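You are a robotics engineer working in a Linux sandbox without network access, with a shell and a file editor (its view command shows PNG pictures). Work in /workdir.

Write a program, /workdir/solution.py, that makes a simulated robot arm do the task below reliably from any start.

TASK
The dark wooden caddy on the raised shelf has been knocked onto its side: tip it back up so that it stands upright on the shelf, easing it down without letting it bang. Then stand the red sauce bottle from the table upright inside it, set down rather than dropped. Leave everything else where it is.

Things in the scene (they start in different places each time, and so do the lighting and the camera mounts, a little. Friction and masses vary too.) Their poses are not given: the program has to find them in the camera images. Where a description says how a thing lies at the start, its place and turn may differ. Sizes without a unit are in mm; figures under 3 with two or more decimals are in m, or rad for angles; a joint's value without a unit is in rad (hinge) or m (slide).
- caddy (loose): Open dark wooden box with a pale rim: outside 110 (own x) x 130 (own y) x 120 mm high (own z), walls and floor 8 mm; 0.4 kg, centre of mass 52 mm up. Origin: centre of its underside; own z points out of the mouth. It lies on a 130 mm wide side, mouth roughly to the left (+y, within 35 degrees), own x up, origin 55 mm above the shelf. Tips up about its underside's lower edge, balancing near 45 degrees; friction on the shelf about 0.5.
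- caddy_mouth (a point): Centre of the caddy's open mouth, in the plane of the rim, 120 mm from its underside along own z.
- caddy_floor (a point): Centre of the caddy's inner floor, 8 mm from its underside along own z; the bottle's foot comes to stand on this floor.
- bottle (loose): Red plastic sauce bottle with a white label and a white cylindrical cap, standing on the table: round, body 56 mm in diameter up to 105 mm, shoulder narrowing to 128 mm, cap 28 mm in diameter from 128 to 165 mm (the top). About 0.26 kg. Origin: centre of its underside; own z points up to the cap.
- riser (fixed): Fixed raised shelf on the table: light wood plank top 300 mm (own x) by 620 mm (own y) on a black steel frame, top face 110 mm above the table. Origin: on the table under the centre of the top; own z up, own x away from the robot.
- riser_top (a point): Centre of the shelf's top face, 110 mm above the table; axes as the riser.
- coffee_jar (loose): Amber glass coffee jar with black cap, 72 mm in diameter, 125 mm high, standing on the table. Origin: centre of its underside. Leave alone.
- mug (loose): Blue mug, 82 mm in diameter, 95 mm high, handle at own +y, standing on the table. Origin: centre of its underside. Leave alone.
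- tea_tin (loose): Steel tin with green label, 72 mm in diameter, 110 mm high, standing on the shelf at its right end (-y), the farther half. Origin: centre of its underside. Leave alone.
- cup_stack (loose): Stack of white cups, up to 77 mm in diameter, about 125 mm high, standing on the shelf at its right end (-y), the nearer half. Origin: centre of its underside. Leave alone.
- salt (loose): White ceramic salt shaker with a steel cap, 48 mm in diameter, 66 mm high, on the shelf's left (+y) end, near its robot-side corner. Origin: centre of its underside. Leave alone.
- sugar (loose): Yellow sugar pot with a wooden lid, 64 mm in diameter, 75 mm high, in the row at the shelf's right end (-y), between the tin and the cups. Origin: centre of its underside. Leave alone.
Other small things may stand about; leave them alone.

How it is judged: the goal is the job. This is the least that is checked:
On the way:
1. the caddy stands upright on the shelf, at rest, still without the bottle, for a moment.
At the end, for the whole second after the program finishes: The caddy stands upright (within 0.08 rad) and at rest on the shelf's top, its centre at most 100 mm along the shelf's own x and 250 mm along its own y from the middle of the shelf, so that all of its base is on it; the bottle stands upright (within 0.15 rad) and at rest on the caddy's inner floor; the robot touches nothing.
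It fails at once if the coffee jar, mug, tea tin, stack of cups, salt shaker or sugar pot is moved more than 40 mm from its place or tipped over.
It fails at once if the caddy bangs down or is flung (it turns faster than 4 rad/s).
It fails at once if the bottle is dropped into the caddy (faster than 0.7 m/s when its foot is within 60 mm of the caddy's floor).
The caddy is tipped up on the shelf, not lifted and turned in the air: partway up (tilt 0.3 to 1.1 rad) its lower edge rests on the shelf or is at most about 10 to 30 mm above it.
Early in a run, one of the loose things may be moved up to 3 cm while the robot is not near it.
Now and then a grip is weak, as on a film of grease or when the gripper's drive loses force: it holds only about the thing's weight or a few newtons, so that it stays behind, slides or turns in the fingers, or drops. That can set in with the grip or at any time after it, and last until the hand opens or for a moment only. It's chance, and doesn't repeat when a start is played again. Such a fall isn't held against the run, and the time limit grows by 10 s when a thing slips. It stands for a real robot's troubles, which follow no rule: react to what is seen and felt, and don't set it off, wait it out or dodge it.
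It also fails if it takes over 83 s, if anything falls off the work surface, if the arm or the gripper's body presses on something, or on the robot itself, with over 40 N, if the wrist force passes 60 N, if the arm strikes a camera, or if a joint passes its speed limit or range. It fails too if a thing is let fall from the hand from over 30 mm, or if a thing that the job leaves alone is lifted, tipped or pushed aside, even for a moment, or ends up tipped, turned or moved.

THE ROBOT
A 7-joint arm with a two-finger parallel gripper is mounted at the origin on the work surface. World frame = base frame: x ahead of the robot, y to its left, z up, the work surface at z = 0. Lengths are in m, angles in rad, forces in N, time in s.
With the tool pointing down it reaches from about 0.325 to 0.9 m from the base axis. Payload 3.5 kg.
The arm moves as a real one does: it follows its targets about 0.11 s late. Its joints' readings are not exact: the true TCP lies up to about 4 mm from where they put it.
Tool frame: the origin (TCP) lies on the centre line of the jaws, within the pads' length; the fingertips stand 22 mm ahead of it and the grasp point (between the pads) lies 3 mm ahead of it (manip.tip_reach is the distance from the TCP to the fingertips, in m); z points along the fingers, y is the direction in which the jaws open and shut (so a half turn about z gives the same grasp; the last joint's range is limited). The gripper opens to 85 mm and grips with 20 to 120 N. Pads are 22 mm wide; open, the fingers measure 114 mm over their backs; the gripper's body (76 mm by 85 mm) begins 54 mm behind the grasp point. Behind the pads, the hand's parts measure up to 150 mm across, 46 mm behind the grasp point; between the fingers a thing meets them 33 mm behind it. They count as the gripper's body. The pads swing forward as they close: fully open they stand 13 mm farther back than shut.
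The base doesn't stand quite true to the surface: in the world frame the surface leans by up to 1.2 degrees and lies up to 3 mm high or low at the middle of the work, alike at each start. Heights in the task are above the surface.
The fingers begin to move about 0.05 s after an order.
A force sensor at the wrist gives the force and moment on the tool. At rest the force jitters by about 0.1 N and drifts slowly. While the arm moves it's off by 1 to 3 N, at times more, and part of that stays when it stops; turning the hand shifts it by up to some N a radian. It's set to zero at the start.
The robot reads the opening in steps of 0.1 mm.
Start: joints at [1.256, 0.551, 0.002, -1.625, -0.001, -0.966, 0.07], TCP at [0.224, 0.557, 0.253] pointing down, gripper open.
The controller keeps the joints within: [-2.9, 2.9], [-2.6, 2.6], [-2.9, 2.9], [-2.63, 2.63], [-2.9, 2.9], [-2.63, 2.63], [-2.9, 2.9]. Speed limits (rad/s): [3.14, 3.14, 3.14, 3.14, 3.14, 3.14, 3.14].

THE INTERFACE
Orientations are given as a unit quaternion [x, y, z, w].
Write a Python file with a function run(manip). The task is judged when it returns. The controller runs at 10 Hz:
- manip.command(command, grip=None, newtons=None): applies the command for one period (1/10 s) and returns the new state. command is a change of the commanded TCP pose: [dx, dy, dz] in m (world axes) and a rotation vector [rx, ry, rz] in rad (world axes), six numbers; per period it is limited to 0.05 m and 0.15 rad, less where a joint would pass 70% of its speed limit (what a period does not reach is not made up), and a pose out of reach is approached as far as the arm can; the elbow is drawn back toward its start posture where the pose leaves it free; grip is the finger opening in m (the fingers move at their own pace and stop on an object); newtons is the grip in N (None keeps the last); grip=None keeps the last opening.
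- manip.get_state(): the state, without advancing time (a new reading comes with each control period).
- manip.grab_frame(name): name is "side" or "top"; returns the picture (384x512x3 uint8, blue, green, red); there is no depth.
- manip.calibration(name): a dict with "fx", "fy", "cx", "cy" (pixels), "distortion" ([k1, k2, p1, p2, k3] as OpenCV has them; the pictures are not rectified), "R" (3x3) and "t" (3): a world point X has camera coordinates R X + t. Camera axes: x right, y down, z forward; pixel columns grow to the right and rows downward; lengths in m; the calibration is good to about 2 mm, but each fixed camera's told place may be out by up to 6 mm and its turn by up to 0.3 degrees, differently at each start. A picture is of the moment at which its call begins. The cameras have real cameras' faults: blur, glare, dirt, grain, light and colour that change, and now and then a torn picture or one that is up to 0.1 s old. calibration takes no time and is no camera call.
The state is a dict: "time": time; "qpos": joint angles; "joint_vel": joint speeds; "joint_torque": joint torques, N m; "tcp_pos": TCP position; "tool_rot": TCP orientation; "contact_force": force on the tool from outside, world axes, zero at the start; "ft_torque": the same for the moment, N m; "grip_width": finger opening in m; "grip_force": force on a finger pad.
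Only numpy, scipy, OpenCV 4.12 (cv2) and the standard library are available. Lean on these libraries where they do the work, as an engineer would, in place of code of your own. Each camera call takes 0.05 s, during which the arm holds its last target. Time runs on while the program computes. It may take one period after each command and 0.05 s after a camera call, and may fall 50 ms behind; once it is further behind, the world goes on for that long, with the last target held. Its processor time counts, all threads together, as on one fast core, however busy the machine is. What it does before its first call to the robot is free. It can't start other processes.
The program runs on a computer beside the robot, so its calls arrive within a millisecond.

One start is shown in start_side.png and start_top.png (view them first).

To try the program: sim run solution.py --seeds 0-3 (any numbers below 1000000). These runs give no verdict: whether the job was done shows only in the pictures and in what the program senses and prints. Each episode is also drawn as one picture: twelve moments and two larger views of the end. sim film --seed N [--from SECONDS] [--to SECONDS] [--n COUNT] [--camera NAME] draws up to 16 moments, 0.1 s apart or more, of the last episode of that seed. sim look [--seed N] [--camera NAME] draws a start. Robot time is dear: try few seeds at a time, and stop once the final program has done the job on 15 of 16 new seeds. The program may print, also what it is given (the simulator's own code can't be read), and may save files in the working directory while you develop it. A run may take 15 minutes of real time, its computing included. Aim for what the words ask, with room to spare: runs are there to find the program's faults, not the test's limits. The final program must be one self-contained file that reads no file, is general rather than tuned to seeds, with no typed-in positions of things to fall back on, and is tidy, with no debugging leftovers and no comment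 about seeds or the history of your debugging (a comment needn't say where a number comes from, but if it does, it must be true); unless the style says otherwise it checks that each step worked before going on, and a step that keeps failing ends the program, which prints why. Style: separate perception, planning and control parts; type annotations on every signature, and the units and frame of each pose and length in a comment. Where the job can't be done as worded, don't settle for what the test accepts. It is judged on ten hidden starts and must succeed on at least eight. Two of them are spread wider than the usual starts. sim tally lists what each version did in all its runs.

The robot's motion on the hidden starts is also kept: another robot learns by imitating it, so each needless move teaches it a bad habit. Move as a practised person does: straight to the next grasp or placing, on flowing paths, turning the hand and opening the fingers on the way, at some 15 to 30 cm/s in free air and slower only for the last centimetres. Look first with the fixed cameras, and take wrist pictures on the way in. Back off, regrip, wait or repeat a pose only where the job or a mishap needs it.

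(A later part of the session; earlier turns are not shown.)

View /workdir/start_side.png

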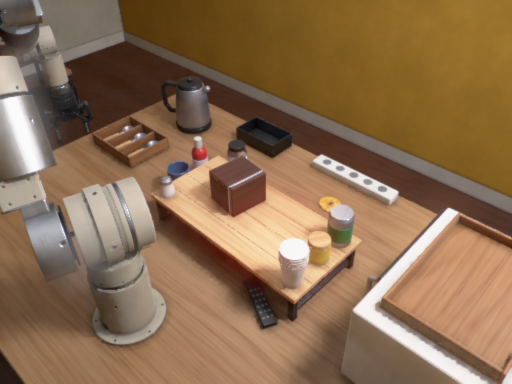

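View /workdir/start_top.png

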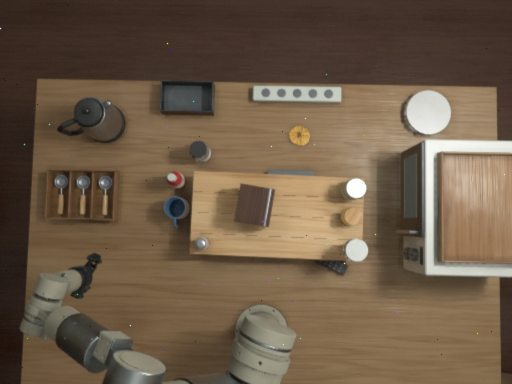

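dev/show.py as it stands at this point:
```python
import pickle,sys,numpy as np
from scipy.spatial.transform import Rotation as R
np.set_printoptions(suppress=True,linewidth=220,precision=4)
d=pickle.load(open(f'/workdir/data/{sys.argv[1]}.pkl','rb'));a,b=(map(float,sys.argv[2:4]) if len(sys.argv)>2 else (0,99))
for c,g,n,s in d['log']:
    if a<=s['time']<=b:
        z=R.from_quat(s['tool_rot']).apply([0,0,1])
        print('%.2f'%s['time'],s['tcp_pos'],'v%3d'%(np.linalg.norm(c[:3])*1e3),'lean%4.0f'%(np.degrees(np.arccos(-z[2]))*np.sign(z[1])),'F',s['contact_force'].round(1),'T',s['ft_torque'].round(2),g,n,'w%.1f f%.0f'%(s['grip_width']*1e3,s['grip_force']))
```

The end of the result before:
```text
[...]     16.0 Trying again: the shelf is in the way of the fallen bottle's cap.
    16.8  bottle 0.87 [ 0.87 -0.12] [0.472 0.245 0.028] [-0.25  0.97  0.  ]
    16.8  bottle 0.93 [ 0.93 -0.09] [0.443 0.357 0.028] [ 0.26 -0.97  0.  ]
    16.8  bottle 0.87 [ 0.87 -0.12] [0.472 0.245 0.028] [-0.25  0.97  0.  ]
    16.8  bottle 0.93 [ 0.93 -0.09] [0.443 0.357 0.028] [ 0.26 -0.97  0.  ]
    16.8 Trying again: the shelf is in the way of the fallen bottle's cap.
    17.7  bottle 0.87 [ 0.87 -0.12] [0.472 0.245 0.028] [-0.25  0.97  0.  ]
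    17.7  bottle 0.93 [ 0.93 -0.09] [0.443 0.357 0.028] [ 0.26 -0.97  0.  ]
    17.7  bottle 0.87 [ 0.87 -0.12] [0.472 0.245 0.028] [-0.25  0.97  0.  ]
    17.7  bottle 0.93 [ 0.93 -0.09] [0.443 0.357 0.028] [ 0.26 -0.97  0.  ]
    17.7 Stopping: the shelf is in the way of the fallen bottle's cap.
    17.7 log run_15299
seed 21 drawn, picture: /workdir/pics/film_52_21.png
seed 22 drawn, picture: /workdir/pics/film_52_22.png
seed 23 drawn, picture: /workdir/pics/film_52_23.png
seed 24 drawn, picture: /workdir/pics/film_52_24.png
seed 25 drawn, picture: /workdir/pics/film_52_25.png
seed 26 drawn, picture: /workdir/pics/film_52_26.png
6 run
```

```bash
cd /workdir; sed -i "s/s\['grip_force'\]))/s['grip_force']),s['qpos'].round(2) if len(sys.argv)>4 else '')/" dev/show.py; python3 dev/show.py run_3809 18 20 q; python3 dev/show.py run_3809 21.5 27 q | awk 'NR%2'; python3 dev/show.py run_45671 4 9.3
```

View /workdir/pics/film_52_22.png

```text
18.07 [0.2832 0.159  0.3123] v 28 lean  23 F [0.8 0.3 0.3] T [-0.12  0.3  -0.01] 0.05500000000000001 20.0 w54.9 f0 [ 1.19 -0.12 -0.35 -2.48 -0.5  -0.47  0.8 ]
18.17 [0.2875 0.1328 0.3046] v 28 lean  24 F [-0.3  0.1  0.4] T [-0.11  0.31 -0.02] 0.05500000000000001 20.0 w54.9 f0 [ 1.15 -0.14 -0.39 -2.52 -0.55 -0.41  0.81]
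18.27 [0.2918 0.1082 0.2949] v 28 lean  25 F [-0.2  0.8  1.1] T [-0.14  0.3  -0.04] 0.05500000000000001 20.0 w54.9 f0 [ 1.11 -0.13 -0.44 -2.56 -0.6  -0.33  0.8 ]
18.37 [0.2947 0.0872 0.2789] v 28 lean  26 F [ 0.6 -0.6  1.8] T [-0.16  0.3  -0.02] 0.05500000000000001 20.0 w54.9 f0 [ 1.06 -0.08 -0.51 -2.6  -0.61 -0.21  0.74]
18.47 [0.2946 0.0698 0.2567] v 28 lean  25 F [-1.  -0.8 -2.6] T [-0.26  0.43 -0.04] 0.05500000000000001 20.0 w54.9 f0 [ 0.98  0.02 -0.54 -2.62 -0.52 -0.09  0.58]
18.57 [0.2956 0.0644 0.2451] v 26 lean  24 F [-0.5  0.4 -0. ] T [-0.14  0.33 -0.02] 0.05500000000000001 20.0 w54.9 f0 [ 0.88  0.05 -0.47 -2.63 -0.34 -0.04  0.38]
18.67 [0.2971 0.064  0.2385] v 24 lean  25 F [-0.5 -0.1 -0.3] T [-0.12  0.32 -0.  ] 0.05500000000000001 20.0 w54.9 f0 [ 0.77  0.06 -0.38 -2.63 -0.15 -0.03  0.16]
18.77 [0.2969 0.0623 0.2317] v 21 lean  25 F [-0.3 -0.2 -0.1] T [-0.1   0.33 -0.01] 0.05500000000000001 20.0 w54.9 f0 [ 0.64  0.06 -0.28 -2.63  0.05 -0.02 -0.06]
18.87 [0.2965 0.0602 0.2254] v 20 lean  25 F [ 0.7  0.4 -0.4] T [-0.12  0.32 -0.02] 0.05500000000000001 20.0 w54.9 f0 [ 0.52  0.06 -0.18 -2.63  0.24 -0.02 -0.28]
18.97 [0.2946 0.0572 0.219 ] v 21 lean  25 F [-0.3  0.6 -0.6] T [-0.09  0.31 -0.01] 0.05500000000000001 20.0 w54.9 f0 [ 0.4   0.06 -0.1  -2.63  0.43 -0.03 -0.5 ]
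19.07 [0.2905 0.0532 0.2127] v 21 lean  24 F [0.1 0.1 0.5] T [-0.1   0.31 -0.02] 0.05500000000000001 20.0 w54.9 f0 [ 0.3   0.06 -0.04 -2.63  0.61 -0.04 -0.72]
19.17 [0.2845 0.0491 0.2058] v 16 lean  23 F [ 0.1  0.  -0. ] T [-0.12  0.32  0.  ] 0.05500000000000001 20.0 w54.9 f0 [ 0.21  0.07 -0.   -2.63  0.78 -0.05 -0.94]
19.27 [0.2793 0.0469 0.1995] v 13 lean  23 F [-0.4 -0.2 -0. ] T [-0.11  0.29 -0.02] 0.0 100.0 w49.2 f0 [ 0.13  0.08  0.02 -2.63  0.95 -0.07 -1.16]
19.47 [0.2744 0.0462 0.1929] v 13 lean  22 F [ 0.2 -0.5  1. ] T [-0.12  0.25 -0.02] 0.0 100.0 w19.2 f0 [ 0.05  0.1   0.04 -2.63  1.15 -0.09 -1.42]
19.57 [0.2711 0.0473 0.1888] v  0 lean  22 F [-0.8  0.8 -0.3] T [-0.08  0.35 -0.01] 0.0 100.0 w4.2 f0 [ 0.02  0.11  0.03 -2.63  1.25 -0.1  -1.55]
19.67 [0.2705 0.047  0.1876] v  0 lean  22 F [-0.2  0.3  0.1] T [-0.09  0.3   0.  ] 0.0 100.0 w0.0 f0 [ 0.02  0.12  0.02 -2.63  1.28 -0.11 -1.6 ]
19.77 [0.2701 0.0473 0.1874] v  0 lean  22 F [-0.2  0.3  0.1] T [-0.11  0.28  0.  ] 0.0 100.0 w0.0 f0 [ 0.02  0.12  0.01 -2.62  1.29 -0.11 -1.61]
19.87 [0.2694 0.0477 0.1869] v  0 lean  22 F [-0.3  0.4  0. ] T [-0.12  0.28 -0.01] 0.07 100.0 w5.9 f0 [ 0.03  0.12  0.   -2.62  1.29 -0.11 -1.61]
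19.97 [0.2689 0.0479 0.1864] v  0 lean  22 F [-0.2  0.5 -0.1] T [-0.08  0.29 -0.  ] 0.07 100.0 w20.8 f0 [ 0.04  0.13 -0.01 -2.62  1.29 -0.11 -1.61]
21.52 [0.2654 0.0478 0.2086] v  6 lean  25 F [-0.2 -0.3  0.7] T [-0.13  0.3  -0.03] 0.07 100.0 w69.9 f0 [ 0.25  0.06 -0.15 -2.61  1.07 -0.12 -1.33]
21.72 [0.2713 0.0514 0.1993] v 17 lean  24 F [-0.1  0.4  0.2] T [-0.13  0.32 -0.03] 0.05500000000000001 100.0 w55.1 f0 [ 0.07  0.09 -0.08 -2.61  1.36 -0.15 -1.71]
21.92 [0.2753 0.0583 0.1852] v 13 lean  24 F [-0.1  0.6  0.3] T [-0.1   0.29 -0.  ] 0.05500000000000001 100.0 w54.9 f0 [-0.    0.18 -0.13 -2.61  1.69 -0.22 -2.15]
22.12 [0.2821 0.0621 0.1636] v 13 lean  24 F [-0.1  0.8 -0.5] T [-0.14  0.29 -0.  ] 0.05500000000000001 100.0 w54.9 f0 [ 0.06  0.36 -0.35 -2.62  1.99 -0.41 -2.56]
22.32 [0.2874 0.0583 0.1406] v  3 lean  24 F [-0.4  0.2 -0.7] T [-0.13  0.33 -0.  ] 0.0 100.0 w49.2 f0 [ 0.16  0.54 -0.53 -2.61  2.1  -0.58 -2.71]
22.62 [0.2942 0.0587 0.1415] v  3 lean  25 F [-0.7 -0.3 -2.1] T [-0.3   0.65 -0.06] 0.0 100.0 w24.7 f98 [ 0.21  0.58 -0.59 -2.6   2.11 -0.64 -2.71]
22.82 [0.2932 0.0585 0.1518] v 16 lean  24 F [-0.6  0.1 -2.9] T [-0.28  0.7  -0.03] 0.0 100.0 w24.7 f98 [ 0.26  0.51 -0.59 -2.57  2.03 -0.55 -2.57]
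23.02 [0.2915 0.0651 0.1813] v 27 lean  25 F [ 0.9 -0.6 -1.5] T [-0.25  0.51 -0.05] 0.0 100.0 w24.7 f98 [ 0.33  0.33 -0.5  -2.53  1.77 -0.37 -2.2 ]
23.22 [0.2813 0.0678 0.197 ] v 34 lean  24 F [-0.4 -0.7 -2.5] T [-0.29  0.63 -0.04] 0.0 100.0 w24.7 f98 [ 0.51  0.26 -0.54 -2.49  1.47 -0.29 -1.77]
23.42 [0.2765 0.0682 0.22  ] v 41 lean  23 F [-0.2  0.1 -1.7] T [-0.24  0.62  0.  ] 0.0 100.0 w24.7 f98 [ 0.88  0.26 -0.77 -2.43  1.2  -0.3  -1.33]
23.62 [0.2772 0.0673 0.2585] v 46 lean  23 F [-1.3  0.4 -3.3] T [-0.22  0.8   0.06] 0.0 100.0 w24.7 f98 [ 1.32  0.32 -1.12 -2.35  1.01 -0.42 -1.  ]
23.82 [0.2993 0.0504 0.3319] v 36 lean  23 F [-1.4  1.1 -0.2] T [-0.18  0.55 -0.02] 0.0 100.0 w24.7 f98 [ 1.58  0.4  -1.47 -2.2   0.85 -0.64 -0.82]
24.02 [0.3239 0.0263 0.3854] v 18 lean  18 F [ 0.4  0.3 -0.7] T [-0.17  0.44 -0.05] 0.0 100.0 w24.7 f98 [ 1.52  0.43 -1.51 -2.03  0.63 -0.84 -0.72]
24.22 [0.3405 0.0071 0.4097] v 12 lean -13 F [-0.8  0.1 -1.2] T [-0.01  0.37 -0.02] 0.0 100.0 w24.7 f98 [ 1.4   0.44 -1.41 -1.91  0.43 -0.97 -0.68]
24.42 [ 0.3549 -0.0088  0.4216] v 10 lean -14 F [ 0.   0.2 -1.5] T [ 0.13  0.26 -0.02] 0.0 100.0 w24.7 f98 [ 1.29  0.46 -1.29 -1.84  0.26 -1.05 -0.68]
24.62 [ 0.3686 -0.0236  0.4272] v  9 lean -21 F [-0.1  0.4 -1.7] T [0.31 0.2  0.02] 0.0 100.0 w24.7 f98 [ 1.2   0.5  -1.18 -1.8   0.12 -1.1  -0.72]
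24.82 [ 0.3813 -0.0377  0.43  ] v  9 lean -28 F [ 0.7  0.2 -1.4] T [0.47 0.13 0.03] 0.0 100.0 w24.7 f98 [ 1.14  0.55 -1.1  -1.78 -0.01 -1.13 -0.76]
25.02 [ 0.3944 -0.0514  0.4321] v  9 lean -37 F [ 0.6  0.6 -1.4] T [0.65 0.03 0.04] 0.0 100.0 w24.7 f98 [ 1.1   0.6  -1.04 -1.78 -0.14 -1.14 -0.8 ]
25.27 [ 0.4115 -0.0731  0.4339] v 13 lean -44 F [ 0.1 -0.7 -1.7] T [0.61 0.02 0.02] 0.0 100.0 w24.7 f98 [ 1.04  0.64 -0.99 -1.79 -0.25 -1.12 -0.85]
25.47 [ 0.4279 -0.0927  0.4343] v 10 lean -51 F [-0.2  0.2 -2.1] T [ 0.88 -0.01  0.03] 0.0 100.0 w24.7 f98 [ 1.01  0.7  -0.96 -1.81 -0.37 -1.09 -0.89]
25.67 [ 0.4416 -0.1082  0.4338] v  9 lean -60 F [ 0.   0.2 -2. ] T [1.   0.03 0.02] 0.0 100.0 w24.7 f98 [ 0.99  0.77 -0.95 -1.86 -0.5  -1.03 -0.9 ]
25.87 [ 0.4553 -0.1236  0.4264] v 17 lean -67 F [-1.   0.6 -1.6] T [ 1.04  0.11 -0.03] 0.0 100.0 w24.7 f98 [ 0.98  0.84 -0.95 -1.92 -0.63 -0.95 -0.89]
26.07 [ 0.4668 -0.1385  0.3989] v 18 lean -68 F [ 0.9 -0.8 -1.4] T [1.07 0.04 0.04] 0.0 100.0 w24.7 f98 [ 0.92  0.89 -0.91 -1.95 -0.68 -0.89 -0.87]
26.27 [ 0.4686 -0.1418  0.3624] v 17 lean -67 F [ 0.2  0.4 -2.1] T [1.12 0.04 0.  ] 0.0 100.0 w24.7 f98 [ 0.89  0.93 -0.87 -1.98 -0.69 -0.84 -0.82]
26.47 [ 0.4684 -0.1421  0.3338] v  7 lean -67 F [ 0.1  0.8 -3. ] T [1.14 0.04 0.02] 0.0 100.0 w24.7 f98 [ 0.87  0.96 -0.84 -1.99 -0.69 -0.81 -0.79]
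26.67 [ 0.4682 -0.1422  0.3198] v  6 lean -66 F [-0.3  0.4 -1.9] T [1.07 0.04 0.02] 0.0 100.0 w24.7 f98 [ 0.85  0.97 -0.82 -2.   -0.69 -0.8  -0.76]
26.87 [ 0.4679 -0.1421  0.3064] v  2 lean -66 F [-0.1 -0.3 -2.1] T [1.13 0.02 0.02] 0.0 100.0 w24.7 f98 [ 0.84  0.98 -0.8  -2.01 -0.7  -0.79 -0.74]
4.01 [ 0.609  -0.0024  0.1657] v  0 lean -56 F [-1.6  0.5  0.3] T [ 0.59 -0.15 -0.11] 0.0 60.0 w9.2 f0 
4.11 [ 0.6092 -0.0025  0.1657] v  0 lean -56 F [-0.  -0.5 -0. ] T [ 0.53 -0.3   0.06] 0.0 60.0 w7.2 f59 
4.21 [ 0.6091 -0.0024  0.1657] v  0 lean -56 F [-0.1 -0.1  1. ] T [ 0.37 -0.23  0.02] 0.0 60.0 w7.2 f60 
4.31 [ 0.609  -0.0023  0.1653] v  1 lean -55 F [ 0.1 -0.2  0.5] T [ 0.4  -0.31  0.09] 0.0 60.0 w7.8 f15 
4.41 [ 0.6085 -0.0017  0.1654] v  2 lean -55 F [ 0.2  0.3 -1.3] T [ 0.62 -0.48  0.09] 0.0 60.0 w7.9 f9 
4.51 [ 0.6079 -0.002   0.1683] v  3 lean -53 F [ 0.2  0.3 -2. ] T [ 0.78 -0.4   0.03] 0.0 60.0 w7.2 f62 
4.61 [ 0.6072 -0.0038  0.1717] v  4 lean -52 F [-0.3  1.  -3. ] T [ 1.17 -0.36  0.  ] 0.0 60.0 w7.2 f62 
4.71 [ 0.6063 -0.0064  0.1756] v  4 lean -50 F [-0.3  0.8 -3.7] T [ 1.24 -0.35  0.03] 0.0 60.0 w7.2 f62 
4.81 [ 0.6051 -0.0094  0.1795] v  4 lean -48 F [-0.1  0.6 -4. ] T [ 1.21 -0.34  0.02] 0.0 60.0 w7.2 f62 
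4.91 [ 0.6036 -0.0128  0.1836] v  5 lean -45 F [-0.3  0.4 -4.5] T [ 1.18 -0.32  0.  ] 0.0 60.0 w7.2 f62 
5.01 [ 0.6018 -0.0169  0.188 ] v  5 lean -42 F [ 0.7  0.6 -3.2] T [ 1.11 -0.27  0.01] 0.0 60.0 w7.2 f62 
5.11 [ 0.5997 -0.0209  0.1921] v  6 lean -39 F [-0.2  0.8 -2.4] T [ 0.88 -0.27  0.03] 0.0 60.0 w7.2 f62 
5.21 [ 0.5974 -0.0254  0.1968] v  6 lean -36 F [ 0.1  1.2 -0.4] T [ 0.59 -0.12  0.  ] 0.0 60.0 w7.2 f62 
5.31 [ 0.5948 -0.0306  0.2016] v  7 lean -32 F [0.6 2.3 1.8] T [0.34 0.02 0.  ] 0.0 60.0 w7.2 f62 
5.41 [ 0.5921 -0.0362  0.2063] v  7 lean -28 F [0.4 1.5 3.3] T [ 0.22  0.1  -0.04] 0.0 60.0 w7.2 f63 
5.51 [ 0.589  -0.0421  0.2108] v  7 lean -24 F [-0.5  3.3  4.7] T [ 0.11  0.15 -0.05] 0.0 60.0 w7.2 f63 
5.61 [ 0.5858 -0.0485  0.215 ] v  8 lean -20 F [0.2 3.1 6.5] T [ 0.05  0.21 -0.06] 0.0 60.0 w7.2 f63 
5.71 [ 0.5824 -0.0553  0.2187] v  8 lean -16 F [0.2 3.2 9.5] T [ 0.09  0.27 -0.07] 0.0 60.0 w7.2 f64 
5.81 [ 0.5789 -0.0625  0.2219] v  8 lean -12 F [0.4 3.3 9.1] T [ 0.13  0.17 -0.05] 0.0 60.0 w7.2 f64 
5.91 [ 0.5752 -0.0699  0.2247] v  8 lean  -8 F [-0.   2.6  7.2] T [ 0.24 -0.02  0.02] 0.0 60.0 w7.2 f63 
6.01 [ 0.5714 -0.0774  0.2268] v  8 lean  -4 F [1.3 1.4 4. ] T [ 0.34 -0.26  0.06] 0.0 60.0 w7.2 f63 
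6.11 [ 0.5673 -0.0852  0.2283] v  8 lean  -1 F [1.2 0.7 3.1] T [ 0.26 -0.24  0.04] 0.0 60.0 w7.2 f63 
6.21 [ 0.5635 -0.0927  0.2291] v  7 lean   4 F [0.2 0.3 3.8] T [ 0.35 -0.26  0.02] 0.0 60.0 w7.2 f63 
6.31 [ 0.5601 -0.1     0.2294] v  7 lean   8 F [0.5 1.7 7.4] T [ 0.55 -0.22  0.03] 0.0 60.0 w7.2 f63 
6.41 [ 0.5568 -0.107   0.2291] v  7 lean  12 F [-0.1  1.7 11. ] T [ 0.81 -0.24  0.06] 0.0 60.0 w7.2 f64 
6.51 [ 0.5537 -0.1137  0.2284] v  7 lean  15 F [-1.7  2.1 14.1] T [ 1.13 -0.16  0.15] 0.0 60.0 w7.2 f64 
6.61 [ 0.5508 -0.1207  0.2274] v  0 lean  18 F [-0.   2.8 16.4] T [ 2.19 -0.77  0.26] 0.0 60.0 w7.2 f65 
6.71 [ 0.5503 -0.1223  0.2275] v  0 lean  19 F [0.4 0.3 6.4] T [ 0.41 -0.27 -0.06] 0.0 60.0 w7.2 f63 
7.21 [ 0.5504 -0.1205  0.2275] v  0 lean  19 F [-1.5 -2.8 11. ] T [-0.07 -0.06 -0.1 ] 0.0 60.0 w7.2 f64 
7.31 [ 0.5504 -0.1197  0.2274] v  1 lean  19 F [ 0.  -1.6  6. ] T [-0.16 -0.15 -0.12] 0.0 60.0 w7.2 f63 
7.41 [ 0.5498 -0.1202  0.2273] v  2 lean  20 F [ 0.2 -0.9  1.1] T [-0.21  0.03 -0.09] 0.0 60.0 w7.2 f62 
7.51 [ 0.549  -0.1216  0.2268] v  2 lean  21 F [-1.  -1.5  5.8] T [-0.09  0.12 -0.06] 0.0 60.0 w7.2 f63 
7.61 [ 0.5479 -0.1241  0.2262] v  3 lean  22 F [-1.3 -1.3  7.4] T [0.15 0.01 0.01] 0.0 60.0 w7.2 f63 
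7.71 [ 0.5466 -0.1268  0.2255] v  3 lean  24 F [ 1.1 -0.4  1.3] T [-0.05 -0.13 -0.1 ] 0.0 60.0 w7.2 f63 
7.81 [ 0.5445 -0.1299  0.2246] v  3 lean  25 F [ 0.   0.5 -0.1] T [-0.1   0.04 -0.06] 0.0 60.0 w7.2 f62 
7.91 [ 0.5427 -0.1332  0.2235] v  4 lean  27 F [ 0.6 -0.  -0.1] T [-0.1   0.05 -0.05] 0.0 60.0 w7.2 f62 
8.01 [ 0.5406 -0.1369  0.2223] v  4 lean  29 F [ 0.4  0.6 -1.3] T [-0.31  0.33  0.01] 0.0 60.0 w7.2 f62 
8.11 [ 0.5386 -0.1409  0.221 ] v  3 lean  31 F [ 0.3  0.1 -3. ] T [-0.54  0.52 -0.02] 0.0 60.0 w7.2 f62 
8.21 [ 0.5371 -0.1445  0.2197] v  3 lean  33 F [ 0.1 -0.2 -3.6] T [-0.61  0.56  0.01] 0.0 60.0 w7.2 f62 
8.31 [ 0.5357 -0.1477  0.2183] v  3 lean  35 F [-0.4 -0.6 -3.7] T [-0.64  0.57 -0.01] 0.0 60.0 w7.2 f62 
8.41 [ 0.5343 -0.1504  0.2166] v  2 lean  36 F [-0.6 -0.9 -3.1] T [-0.6   0.55 -0.06] 0.0 60.0 w7.2 f62 
8.51 [ 0.5338 -0.1518  0.2166] v  2 lean  38 F [-2.7  0.1 12.7] T [0.08 0.56 0.13] 0.0 60.0 w7.2 f64 
8.61 [ 0.5336 -0.1524  0.2167] v  1 lean  39 F [-2.3  2.8 17.1] T [0.96 0.21 0.17] 0.0 60.0 w7.2 f64 
8.71 [ 0.5333 -0.153   0.217 ] v  1 lean  39 F [-2.4  3.1 19.9] T [1.25 0.04 0.22] 0.0 60.0 w7.2 f65 
8.81 [ 0.5332 -0.1532  0.2172] v  1 lean  40 F [-2.2  1.5 12.5] T [0.45 0.45 0.13] 0.0 60.0 w7.2 f64 
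9.01 [ 0.533  -0.154   0.2168] v  0 lean  39 F [-0.5  0.4  0.1] T [-0.44  0.28  0.03] 0.045 60.0 w13.1 f0 
9.11 [ 0.5329 -0.1547  0.2169] v  0 lean  39 F [-0.2 -0.  -0.1] T [-0.45  0.26 -0.03] 0.045 60.0 w28.0 f0 
9.21 [ 0.5333 -0.1546  0.217 ] v  3 lean  39 F [-0.  -0.2 -0.4] T [-0.47  0.24 -0.03] 0.045 60.0 w43.0 f0
```

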